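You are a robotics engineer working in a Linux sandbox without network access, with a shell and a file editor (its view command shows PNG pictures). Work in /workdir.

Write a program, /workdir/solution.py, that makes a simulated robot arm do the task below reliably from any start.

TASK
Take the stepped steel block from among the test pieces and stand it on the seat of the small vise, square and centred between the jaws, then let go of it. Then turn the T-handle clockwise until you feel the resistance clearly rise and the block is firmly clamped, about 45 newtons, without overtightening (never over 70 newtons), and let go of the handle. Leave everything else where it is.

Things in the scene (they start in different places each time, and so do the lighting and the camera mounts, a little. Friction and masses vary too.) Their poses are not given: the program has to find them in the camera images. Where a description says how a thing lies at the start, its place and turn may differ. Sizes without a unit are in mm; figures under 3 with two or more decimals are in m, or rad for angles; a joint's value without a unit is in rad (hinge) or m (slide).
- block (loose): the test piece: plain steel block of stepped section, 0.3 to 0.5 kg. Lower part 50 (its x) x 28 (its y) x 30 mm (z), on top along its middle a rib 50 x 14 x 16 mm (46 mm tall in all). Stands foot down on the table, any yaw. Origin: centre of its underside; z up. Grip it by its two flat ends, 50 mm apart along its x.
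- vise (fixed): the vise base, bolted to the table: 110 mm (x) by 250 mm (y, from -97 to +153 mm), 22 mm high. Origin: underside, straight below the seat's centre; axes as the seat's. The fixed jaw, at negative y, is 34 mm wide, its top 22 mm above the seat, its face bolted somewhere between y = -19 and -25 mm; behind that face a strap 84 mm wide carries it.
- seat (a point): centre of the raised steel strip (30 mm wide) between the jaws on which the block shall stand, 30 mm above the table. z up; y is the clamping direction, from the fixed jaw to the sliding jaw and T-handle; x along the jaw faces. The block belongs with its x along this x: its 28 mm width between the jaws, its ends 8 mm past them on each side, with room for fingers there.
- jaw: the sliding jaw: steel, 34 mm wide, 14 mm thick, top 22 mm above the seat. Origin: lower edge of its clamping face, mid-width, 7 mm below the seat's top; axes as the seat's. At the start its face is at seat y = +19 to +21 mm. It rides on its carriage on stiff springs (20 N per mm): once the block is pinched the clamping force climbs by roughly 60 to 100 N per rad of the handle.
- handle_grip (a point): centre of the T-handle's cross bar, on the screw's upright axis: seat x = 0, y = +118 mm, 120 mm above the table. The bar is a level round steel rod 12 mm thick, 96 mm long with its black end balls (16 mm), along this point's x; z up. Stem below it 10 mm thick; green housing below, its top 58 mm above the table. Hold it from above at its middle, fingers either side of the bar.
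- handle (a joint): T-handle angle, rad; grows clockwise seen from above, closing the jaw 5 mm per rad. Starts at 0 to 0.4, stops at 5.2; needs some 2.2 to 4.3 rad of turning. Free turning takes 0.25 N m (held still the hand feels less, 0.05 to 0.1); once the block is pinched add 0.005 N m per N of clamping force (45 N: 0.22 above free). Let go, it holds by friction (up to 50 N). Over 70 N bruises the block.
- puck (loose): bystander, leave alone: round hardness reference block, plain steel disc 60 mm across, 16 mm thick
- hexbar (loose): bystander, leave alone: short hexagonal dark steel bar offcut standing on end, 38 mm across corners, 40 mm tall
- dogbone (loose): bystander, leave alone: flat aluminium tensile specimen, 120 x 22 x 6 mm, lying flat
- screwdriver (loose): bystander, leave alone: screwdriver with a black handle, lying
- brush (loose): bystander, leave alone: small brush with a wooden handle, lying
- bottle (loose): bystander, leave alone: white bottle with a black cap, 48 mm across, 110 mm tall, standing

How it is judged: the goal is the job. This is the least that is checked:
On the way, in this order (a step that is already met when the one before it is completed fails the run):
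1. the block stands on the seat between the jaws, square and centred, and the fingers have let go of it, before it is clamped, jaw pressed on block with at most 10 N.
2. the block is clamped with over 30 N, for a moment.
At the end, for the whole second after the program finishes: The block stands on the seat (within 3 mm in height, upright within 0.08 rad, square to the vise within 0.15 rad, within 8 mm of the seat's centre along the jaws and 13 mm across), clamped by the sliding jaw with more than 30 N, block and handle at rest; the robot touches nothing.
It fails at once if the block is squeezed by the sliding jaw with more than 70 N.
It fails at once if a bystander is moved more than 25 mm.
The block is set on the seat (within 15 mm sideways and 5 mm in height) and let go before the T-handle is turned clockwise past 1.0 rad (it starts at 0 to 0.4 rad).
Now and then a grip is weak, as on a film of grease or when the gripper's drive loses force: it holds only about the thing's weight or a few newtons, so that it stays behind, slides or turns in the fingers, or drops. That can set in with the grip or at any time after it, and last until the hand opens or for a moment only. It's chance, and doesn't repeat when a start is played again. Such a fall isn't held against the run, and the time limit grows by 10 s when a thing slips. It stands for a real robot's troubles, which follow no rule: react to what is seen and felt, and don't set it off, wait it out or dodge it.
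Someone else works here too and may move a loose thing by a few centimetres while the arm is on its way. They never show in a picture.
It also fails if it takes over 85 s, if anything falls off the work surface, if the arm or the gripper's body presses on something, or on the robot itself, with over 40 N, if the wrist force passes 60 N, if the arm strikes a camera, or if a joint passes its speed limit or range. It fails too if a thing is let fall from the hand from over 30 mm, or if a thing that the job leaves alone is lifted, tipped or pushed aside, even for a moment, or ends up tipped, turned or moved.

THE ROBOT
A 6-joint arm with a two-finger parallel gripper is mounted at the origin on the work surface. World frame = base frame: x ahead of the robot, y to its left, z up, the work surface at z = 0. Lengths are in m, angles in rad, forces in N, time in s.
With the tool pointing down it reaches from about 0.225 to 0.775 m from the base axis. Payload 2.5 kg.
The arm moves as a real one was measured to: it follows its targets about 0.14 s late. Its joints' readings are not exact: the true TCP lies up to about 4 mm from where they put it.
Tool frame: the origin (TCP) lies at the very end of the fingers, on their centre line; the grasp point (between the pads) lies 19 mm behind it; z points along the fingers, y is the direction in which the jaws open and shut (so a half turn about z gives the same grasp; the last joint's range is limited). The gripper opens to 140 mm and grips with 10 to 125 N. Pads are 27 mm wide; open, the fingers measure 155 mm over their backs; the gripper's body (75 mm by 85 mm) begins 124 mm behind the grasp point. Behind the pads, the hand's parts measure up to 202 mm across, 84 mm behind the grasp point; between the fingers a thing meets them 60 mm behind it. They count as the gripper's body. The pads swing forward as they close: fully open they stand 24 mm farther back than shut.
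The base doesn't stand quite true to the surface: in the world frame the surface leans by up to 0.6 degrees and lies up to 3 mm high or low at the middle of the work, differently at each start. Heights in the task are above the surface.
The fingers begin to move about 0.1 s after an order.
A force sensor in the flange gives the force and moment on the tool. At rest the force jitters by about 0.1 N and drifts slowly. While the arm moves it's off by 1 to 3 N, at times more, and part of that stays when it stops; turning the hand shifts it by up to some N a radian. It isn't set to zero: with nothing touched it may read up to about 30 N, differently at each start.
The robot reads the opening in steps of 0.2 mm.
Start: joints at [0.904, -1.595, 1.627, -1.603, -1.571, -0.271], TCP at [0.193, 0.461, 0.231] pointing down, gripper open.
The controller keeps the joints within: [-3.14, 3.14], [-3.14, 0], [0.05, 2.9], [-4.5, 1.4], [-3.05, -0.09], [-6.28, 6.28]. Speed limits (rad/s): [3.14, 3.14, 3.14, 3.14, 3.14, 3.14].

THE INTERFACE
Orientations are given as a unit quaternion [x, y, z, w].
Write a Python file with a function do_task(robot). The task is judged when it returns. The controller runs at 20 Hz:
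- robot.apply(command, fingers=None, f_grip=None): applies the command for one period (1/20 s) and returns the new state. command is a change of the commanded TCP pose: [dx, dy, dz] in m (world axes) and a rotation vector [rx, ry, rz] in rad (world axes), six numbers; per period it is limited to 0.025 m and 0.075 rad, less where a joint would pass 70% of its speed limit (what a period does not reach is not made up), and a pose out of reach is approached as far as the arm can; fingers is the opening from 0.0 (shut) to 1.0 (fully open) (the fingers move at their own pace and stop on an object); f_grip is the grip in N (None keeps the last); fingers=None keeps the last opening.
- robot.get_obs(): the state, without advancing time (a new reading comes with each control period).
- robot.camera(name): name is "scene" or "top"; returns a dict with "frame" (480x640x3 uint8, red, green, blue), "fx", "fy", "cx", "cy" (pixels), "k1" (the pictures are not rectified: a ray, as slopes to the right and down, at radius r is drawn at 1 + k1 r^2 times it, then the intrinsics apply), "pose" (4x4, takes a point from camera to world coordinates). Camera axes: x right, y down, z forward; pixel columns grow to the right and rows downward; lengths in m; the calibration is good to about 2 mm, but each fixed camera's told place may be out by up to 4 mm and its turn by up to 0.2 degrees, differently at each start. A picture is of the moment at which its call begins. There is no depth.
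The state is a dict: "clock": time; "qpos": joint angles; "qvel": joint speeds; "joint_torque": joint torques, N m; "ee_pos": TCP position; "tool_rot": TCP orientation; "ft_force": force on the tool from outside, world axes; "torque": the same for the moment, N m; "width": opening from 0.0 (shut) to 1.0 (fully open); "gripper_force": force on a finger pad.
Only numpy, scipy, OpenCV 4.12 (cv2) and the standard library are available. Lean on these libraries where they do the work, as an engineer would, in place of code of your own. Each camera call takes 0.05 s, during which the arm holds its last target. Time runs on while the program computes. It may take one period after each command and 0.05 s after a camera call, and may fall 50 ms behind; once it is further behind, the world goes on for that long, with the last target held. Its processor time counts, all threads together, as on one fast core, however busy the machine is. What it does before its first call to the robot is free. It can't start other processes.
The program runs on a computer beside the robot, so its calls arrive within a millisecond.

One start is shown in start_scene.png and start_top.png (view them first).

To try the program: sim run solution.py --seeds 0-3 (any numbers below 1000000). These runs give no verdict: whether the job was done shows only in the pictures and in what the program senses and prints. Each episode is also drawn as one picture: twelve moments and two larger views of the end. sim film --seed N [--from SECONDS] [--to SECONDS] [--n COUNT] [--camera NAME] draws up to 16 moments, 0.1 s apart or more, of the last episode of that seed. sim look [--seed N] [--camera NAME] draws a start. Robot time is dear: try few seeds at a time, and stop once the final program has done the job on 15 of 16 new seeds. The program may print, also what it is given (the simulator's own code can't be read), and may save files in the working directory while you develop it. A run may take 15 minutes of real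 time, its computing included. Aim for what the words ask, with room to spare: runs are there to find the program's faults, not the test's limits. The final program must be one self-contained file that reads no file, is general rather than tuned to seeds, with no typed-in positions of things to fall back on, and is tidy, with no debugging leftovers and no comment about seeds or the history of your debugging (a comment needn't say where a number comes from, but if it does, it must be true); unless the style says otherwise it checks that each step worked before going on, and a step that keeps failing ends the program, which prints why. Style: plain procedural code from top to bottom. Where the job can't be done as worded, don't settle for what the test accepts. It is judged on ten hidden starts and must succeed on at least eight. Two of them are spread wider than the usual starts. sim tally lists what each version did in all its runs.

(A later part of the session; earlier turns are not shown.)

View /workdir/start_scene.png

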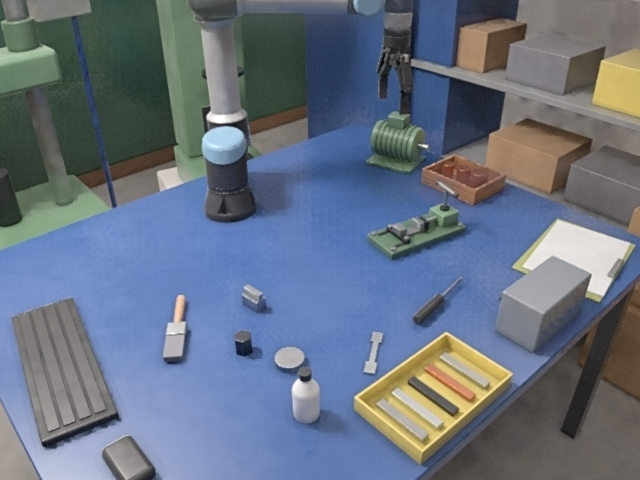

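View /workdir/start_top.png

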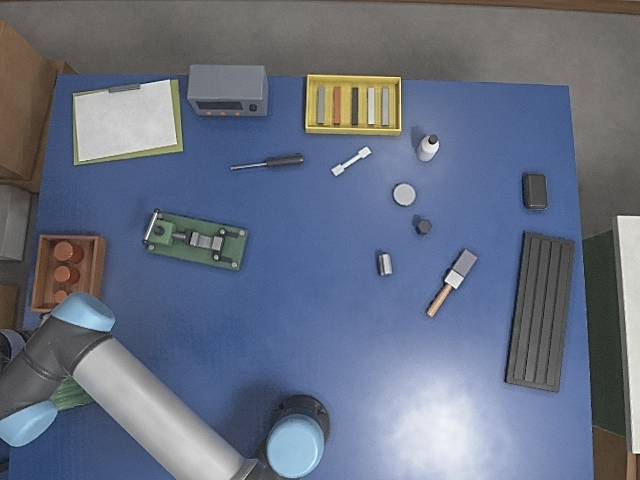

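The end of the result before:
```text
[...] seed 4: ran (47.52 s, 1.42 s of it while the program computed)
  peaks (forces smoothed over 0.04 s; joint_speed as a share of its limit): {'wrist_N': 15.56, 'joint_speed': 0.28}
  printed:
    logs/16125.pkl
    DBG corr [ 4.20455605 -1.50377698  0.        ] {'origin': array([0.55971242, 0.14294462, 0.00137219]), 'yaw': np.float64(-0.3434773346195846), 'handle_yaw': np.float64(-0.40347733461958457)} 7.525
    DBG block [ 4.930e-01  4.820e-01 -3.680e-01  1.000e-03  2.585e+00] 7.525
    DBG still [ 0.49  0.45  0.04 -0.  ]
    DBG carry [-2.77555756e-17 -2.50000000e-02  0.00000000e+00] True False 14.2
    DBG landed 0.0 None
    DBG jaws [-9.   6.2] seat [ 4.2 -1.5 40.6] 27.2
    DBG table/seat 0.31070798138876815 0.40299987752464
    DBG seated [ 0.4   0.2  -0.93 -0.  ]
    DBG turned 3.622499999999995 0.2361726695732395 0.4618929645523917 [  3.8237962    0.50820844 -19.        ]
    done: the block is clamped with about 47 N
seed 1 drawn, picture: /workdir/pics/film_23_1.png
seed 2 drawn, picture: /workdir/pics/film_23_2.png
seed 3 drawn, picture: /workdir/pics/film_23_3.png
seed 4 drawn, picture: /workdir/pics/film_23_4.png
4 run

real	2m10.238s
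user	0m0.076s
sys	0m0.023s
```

View /workdir/pics/film_23_3.png

```bash
cd /workdir; python3 pl.py 1868 33 47 6383 18 32
```

View /workdir/z.png

```bash
cd /workdir; sim run dev.py --seeds 5-12 | grep -v "drawn\|DBG corr"
```

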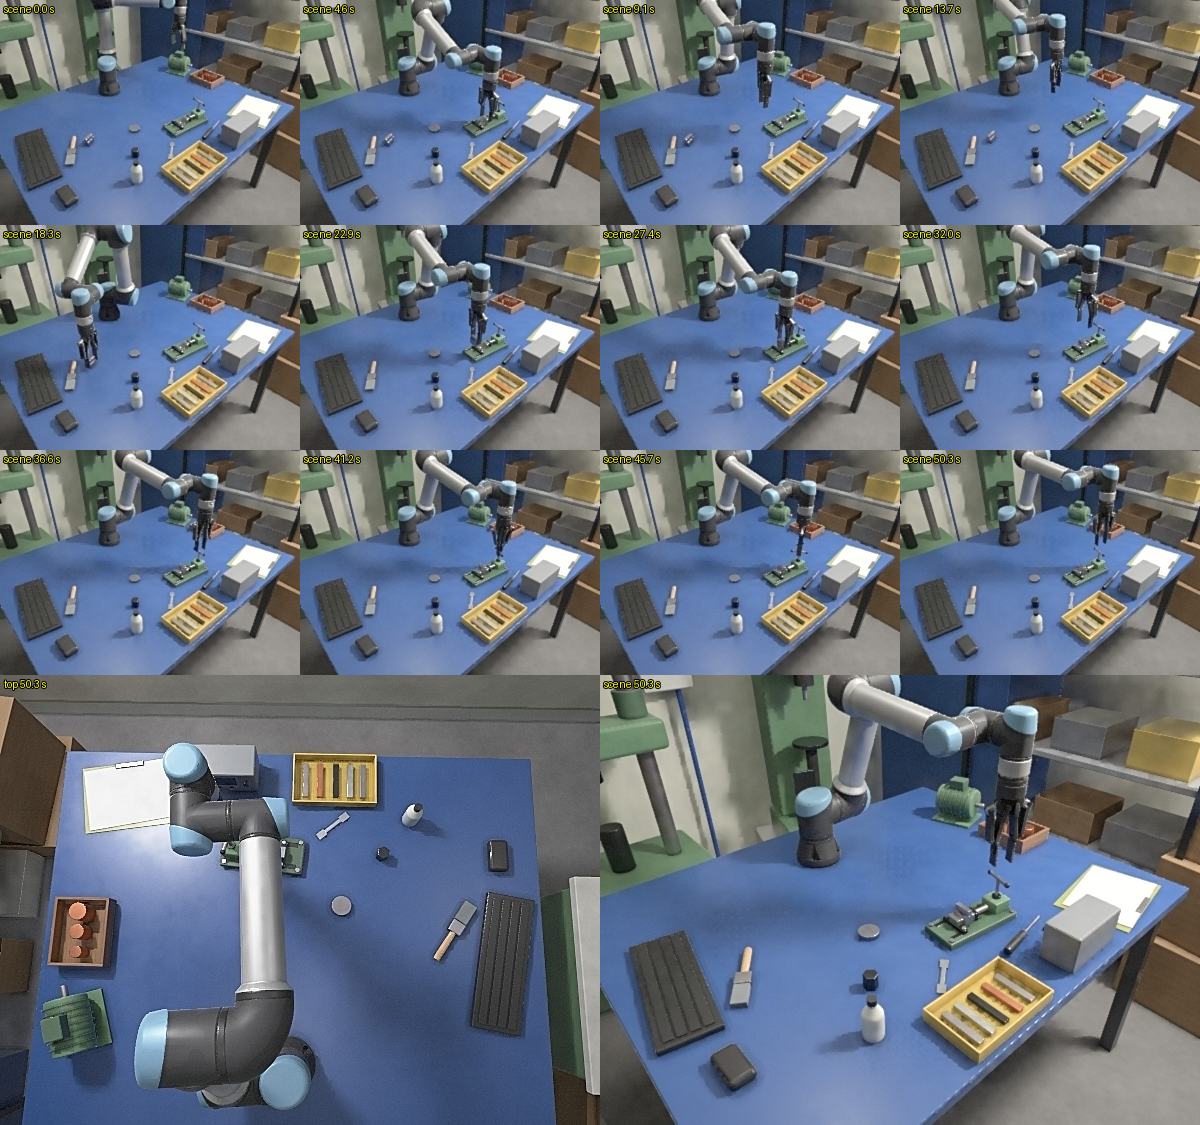

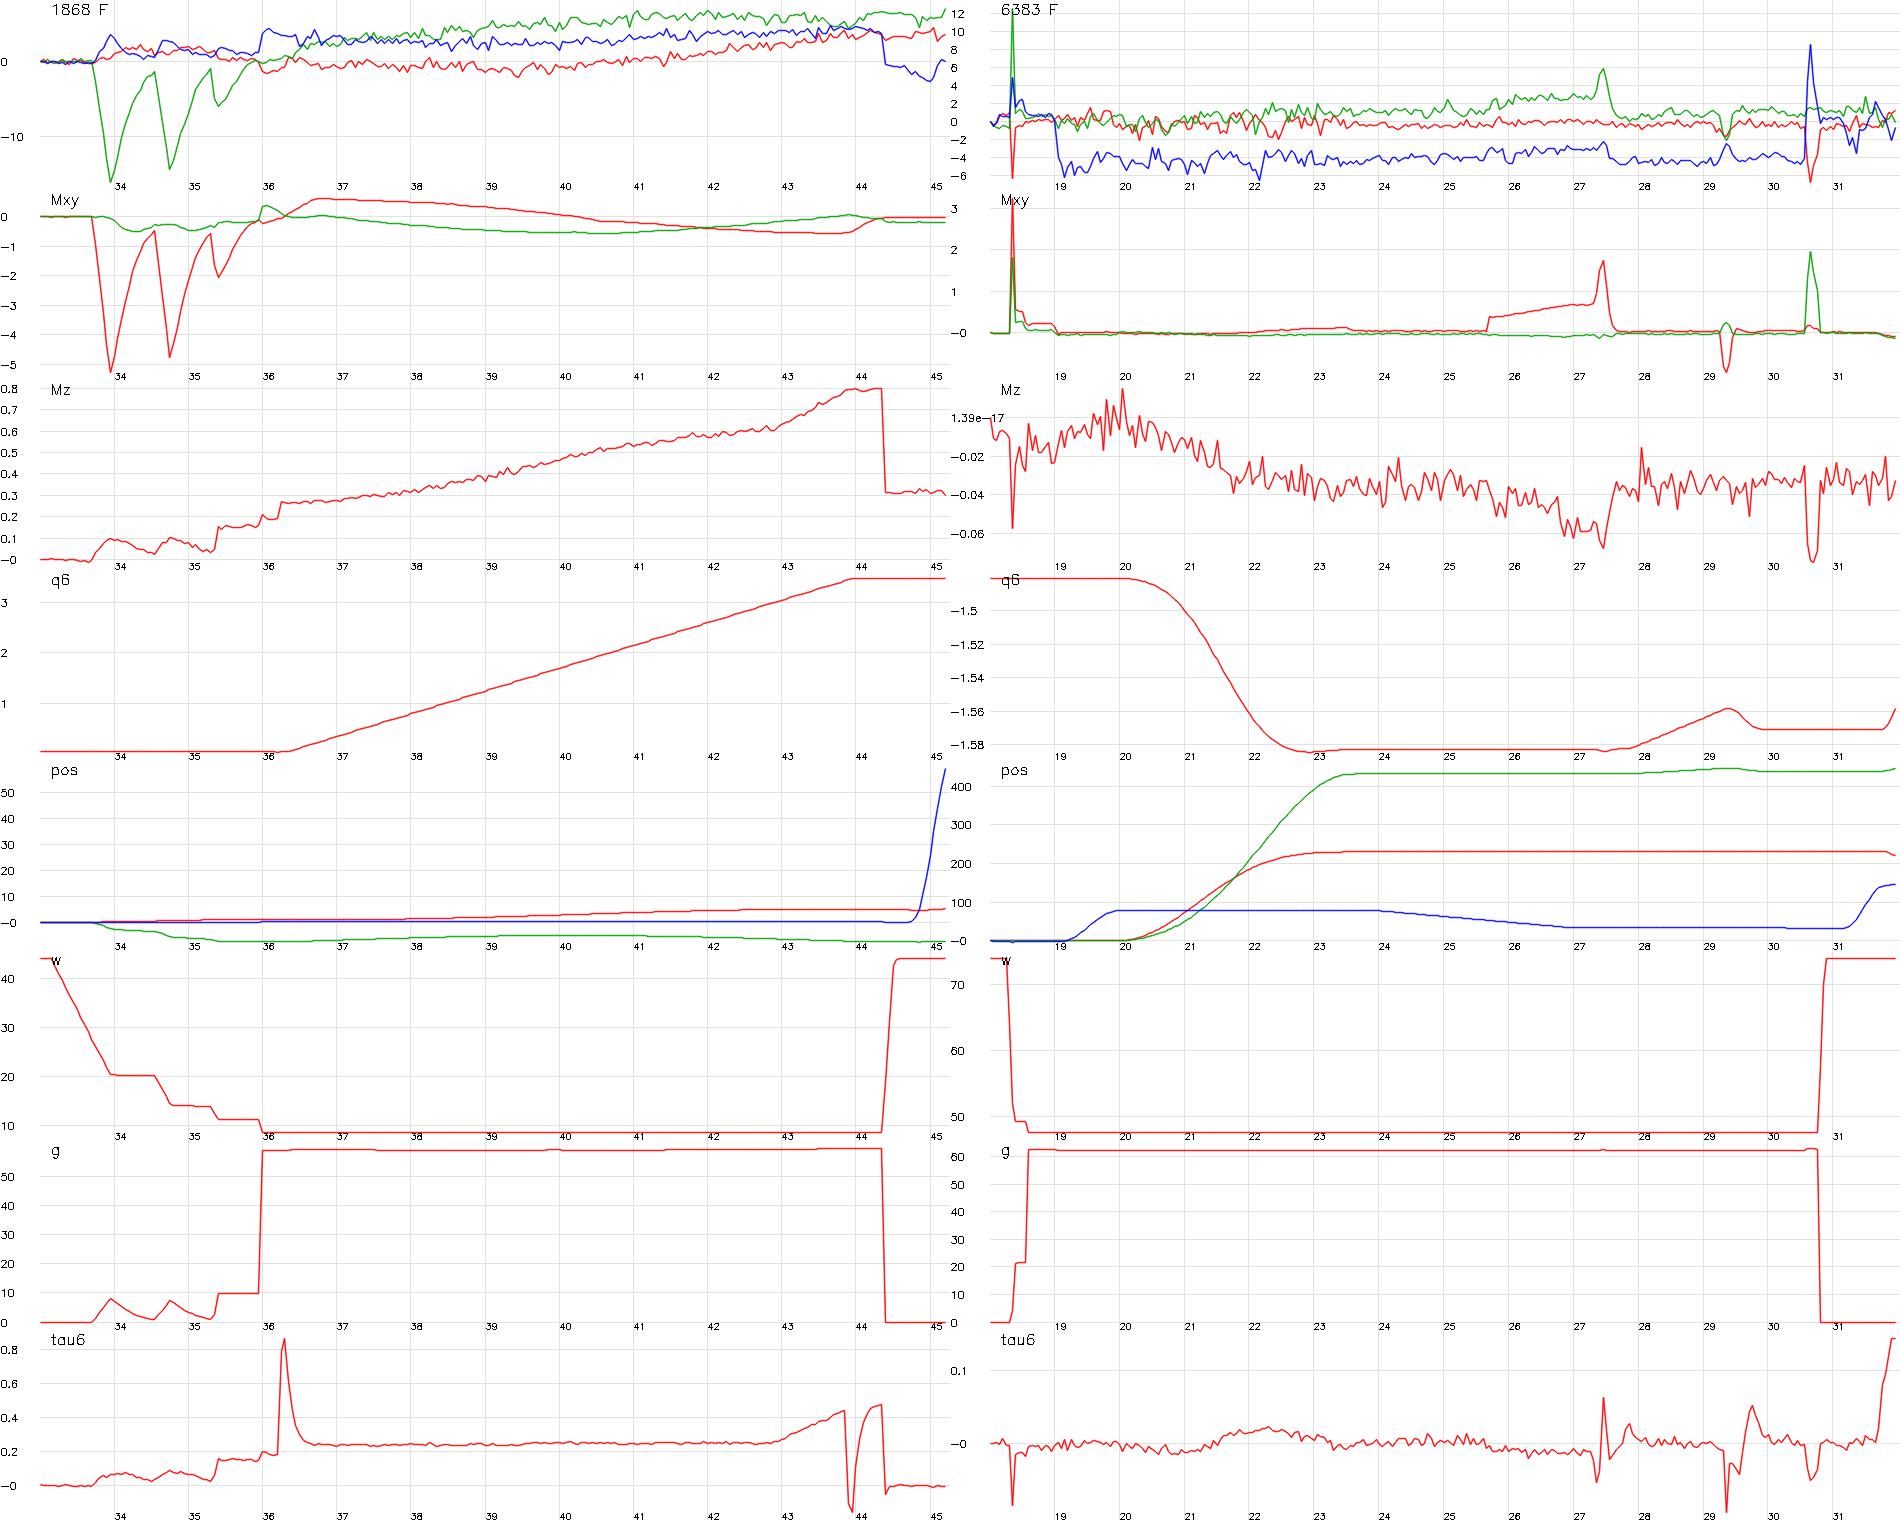

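```text
seed 5: ran (50.48 s, 2.33 s of it while the program computed)
  peaks (forces smoothed over 0.04 s; joint_speed as a share of its limit): {'wrist_N': 16.43, 'joint_speed': 0.43}
  printed:
    logs/2875.pkl
    DBG block [ 0.364  0.39  -0.237  0.     0.266] 7.1833
    DBG still [ 0.18  0.4   9.21 -0.1 ]
    the block has been moved: looking again 10.5417
    DBG table/seat 0.3466678549989488 0.0740312126597366
    DBG block [ 0.347  0.39  -0.237  0.     0.227] 13.0167
    DBG carry [-2.77555756e-17 -2.77555756e-17  0.00000000e+00] True False 18.5
    DBG landed 0.0 None
    DBG jaws [-6.6  9.4] seat [ 2.3  1.3 46.7] 30.2
    DBG table/seat 0.23688287332643734 0.3882387781315915
    DBG seated [ 0.39  0.32 -2.26 -0.02]
    DBG turned 3.667499999999995 0.23744862486149904 0.47429831029539804 [  2.83105755  -1.8955359  -19.        ]
    done: the block is clamped with about 46 N
seed 6: ran (46.84 s, 1.54 s of it while the program computed)
  peaks (forces smoothed over 0.04 s; joint_speed as a share of its limit): {'wrist_N': 15.56, 'joint_speed': 0.4}
  printed:
    logs/6784.pkl
    DBG block [ 0.596  0.412 -0.326  0.     0.263] 7.2417
    DBG still [0.53 0.53 0.11 0.  ]
    DBG carry [-0.125 -0.05   0.   ] True False 13.6583
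    DBG landed 0.0 None
    DBG jaws [-9.5  4.5] seat [ 2.  -2.5 42.3] 27.4583
    DBG table/seat 0.1874645222413826 0.38756575149342304
    DBG seated [0.39 0.07 0.42 0.03]
    DBG turned 3.2399999999999953 0.23893050516010655 0.4810338872586981 [  4.22362188  -1.84879501 -19.        ]
    done: the block is clamped with about 48 N
seed 7: ran (43.65 s, 1.55 s of it while the program computed)
  peaks (forces smoothed over 0.04 s; joint_speed as a share of its limit): {'wrist_N': 19.94, 'joint_speed': 0.45}
  printed:
    logs/3782.pkl
    DBG block [ 0.468  0.398 -0.287  0.001  0.276] 7.3167
    DBG still [ 0.44  0.45  0.2  -0.01]
    DBG carry [-2.77555756e-17 -2.77555756e-17  0.00000000e+00] True False 13.6833
    DBG landed 0.0 None
    DBG jaws [-7.8  3.7] seat [ 1.2 -2.1 46.6] 24.7333
    DBG table/seat 0.2999249320000285 0.38580928100381
    DBG seated [ 0.39  0.79 -0.53 -0.01]
    DBG turned 2.767499999999996 0.23895063823104762 0.46615378483030107 [  2.62727188  -3.64853466 -19.        ]
    done: the block is clamped with about 46 N
seed 8: ran (51.29 s, 1.99 s of it while the program computed)
  peaks (forces smoothed over 0.04 s; joint_speed as a share of its limit): {'wrist_N': 22.51, 'joint_speed': 0.61}; upsets: ['block was moved 16 mm at 9.5 s']
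  printed:
    logs/375.pkl
    DBG block [ 4.220e-01  4.010e-01 -2.680e-01 -1.000e-03  1.336e+00] 6.95
    DBG still [ 0.37  0.13  5.51 -0.05]
    the block has been moved: looking again 10.1833
    DBG table/seat 0.3785757556216911 0.1354279477190713
    DBG block [ 3.790e-01  4.100e-01 -2.550e-01 -1.000e-03  1.345e+00] 12.7
    DBG still [ 0.31  0.31  0.38 -0.02]
    DBG carry [0.025 0.05  0.   ] True False 18.3333
    DBG landed 0.0 None
    DBG jaws [-9.8  5.5] seat [-3.  -2.1 42. ] 31.2333
    DBG table/seat 0.24989728940798764 0.411823579429176
    DBG seated [ 0.41 -0.04  1.3   0.02]
    DBG turned 3.509999999999996 0.23613518882829293 0.4699245467722241 [ -2.24201245   0.72755539 -19.        ]
    done: the block is clamped with about 46 N
seed 9: ran (51.36 s, 2.76 s of it while the program computed)
  peaks (forces smoothed over 0.04 s; joint_speed as a share of its limit): {'wrist_N': 15.21, 'joint_speed': 0.47}; upsets: ['block was moved 22 mm at 10.0 s']
  printed:
    logs/6908.pkl
    DBG block [ 0.612  0.655 -0.25   0.001  0.929] 7.0083
    DBG still [ 0.65  0.1  11.67  0.09]
    the block has been moved: looking again 10.725
    DBG table/seat 0.6131708304128864 0.10590542124404223
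    DBG block [ 0.613  0.636 -0.26   0.001  0.918] 13.7833
    DBG still [ 0.66  0.65  0.17 -0.01]
    DBG carry [-2.77555756e-17 -2.77555756e-17  0.00000000e+00] True False 20.2
    DBG landed 0.0 None
    DBG jaws [-7.4  5.2] seat [-2.  -1.1 41.2] 32.6
    DBG table/seat 0.0 0.40711153025142893
    DBG seated [ 0.41 -0.51 -1.27  0.  ]
    DBG turned 2.992499999999996 0.23886888338467238 0.47098822948887703 [  0.24777623  -2.35458707 -19.        ]
    done: the block is clamped with about 46 N
seed 10: ran (50.04 s, 2.39 s of it while the program computed)
  peaks (forces smoothed over 0.04 s; joint_speed as a share of its limit): {'wrist_N': 15.1, 'joint_speed': 0.44}
  printed:
    logs/4683.pkl
    DBG block [ 0.581  0.512 -0.377  0.     0.895] 7.75
    DBG still [0.6  0.58 0.31 0.01]
    DBG carry [-0.075 -0.15   0.   ] True False 15.7833
    DBG landed 0.0 None
    DBG jaws [-7.9  6. ] seat [-2.  -0.8 43.4] 30.0833
    DBG table/seat 0.24996564363848053 0.42150818688576214
    DBG seated [ 0.42  0.09 -1.05  0.01]
    DBG turned 3.2399999999999958 0.23991309901484403 0.4724562499126714 [  0.47816138  -3.03734679 -19.        ]
    done: the block is clamped with about 46 N
seed 11: ran (44.87 s, 2.22 s of it while the program computed)
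  peaks (forces smoothed over 0.04 s; joint_speed as a share of its limit): {'wrist_N': 16.87, 'joint_speed': 0.33}
  printed:
    logs/10506.pkl
    DBG block [ 4.980e-01  5.480e-01 -3.400e-01 -1.000e-03  2.356e+00] 7.875
    DBG still [0.41 0.38 1.47 0.02]
    DBG carry [ 0.025 -0.05   0.   ] True False 14.2833
    DBG landed 0.0 None
    DBG jaws [-3.4  9.1] seat [ 3.4  2.8 40. ] 25.9833
    DBG table/seat 0.12815067585872192 0.396231222374242
    DBG seated [0.4  0.29 2.51 0.01]
    DBG turned 2.9699999999999958 0.23880391545939278 0.46279841669630395 [  2.76311117   1.95072025 -19.        ]
    done: the block is clamped with about 45 N
seed 12: ran (45.54 s, 1.69 s of it while the program computed)
  peaks (forces smoothed over 0.04 s; joint_speed as a share of its limit): {'wrist_N': 21.49, 'joint_speed': 0.34}
  printed:
    logs/5920.pkl
    DBG block [ 0.505  0.503 -0.091 -0.002  1.541] 6.7167
    DBG still [0.45 0.45 0.06 0.  ]
    DBG carry [-2.77555756e-17 -2.77555756e-17  0.00000000e+00] True False 13.2917
    DBG landed 0.0 None
    DBG jaws [-11.8   4.8] seat [-3.  -3.6 40.7] 25.3417
    DBG table/seat 0.0 0.44665266957815075
    DBG seated [ 0.45 -0.88 -0.74 -0.01]
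    DBG turned 3.802499999999995 0.23645100319482223 0.4705876944795511 [ -4.16492801  -0.73639579 -19.        ]
    done: the block is clamped with about 48 N
8 run
```

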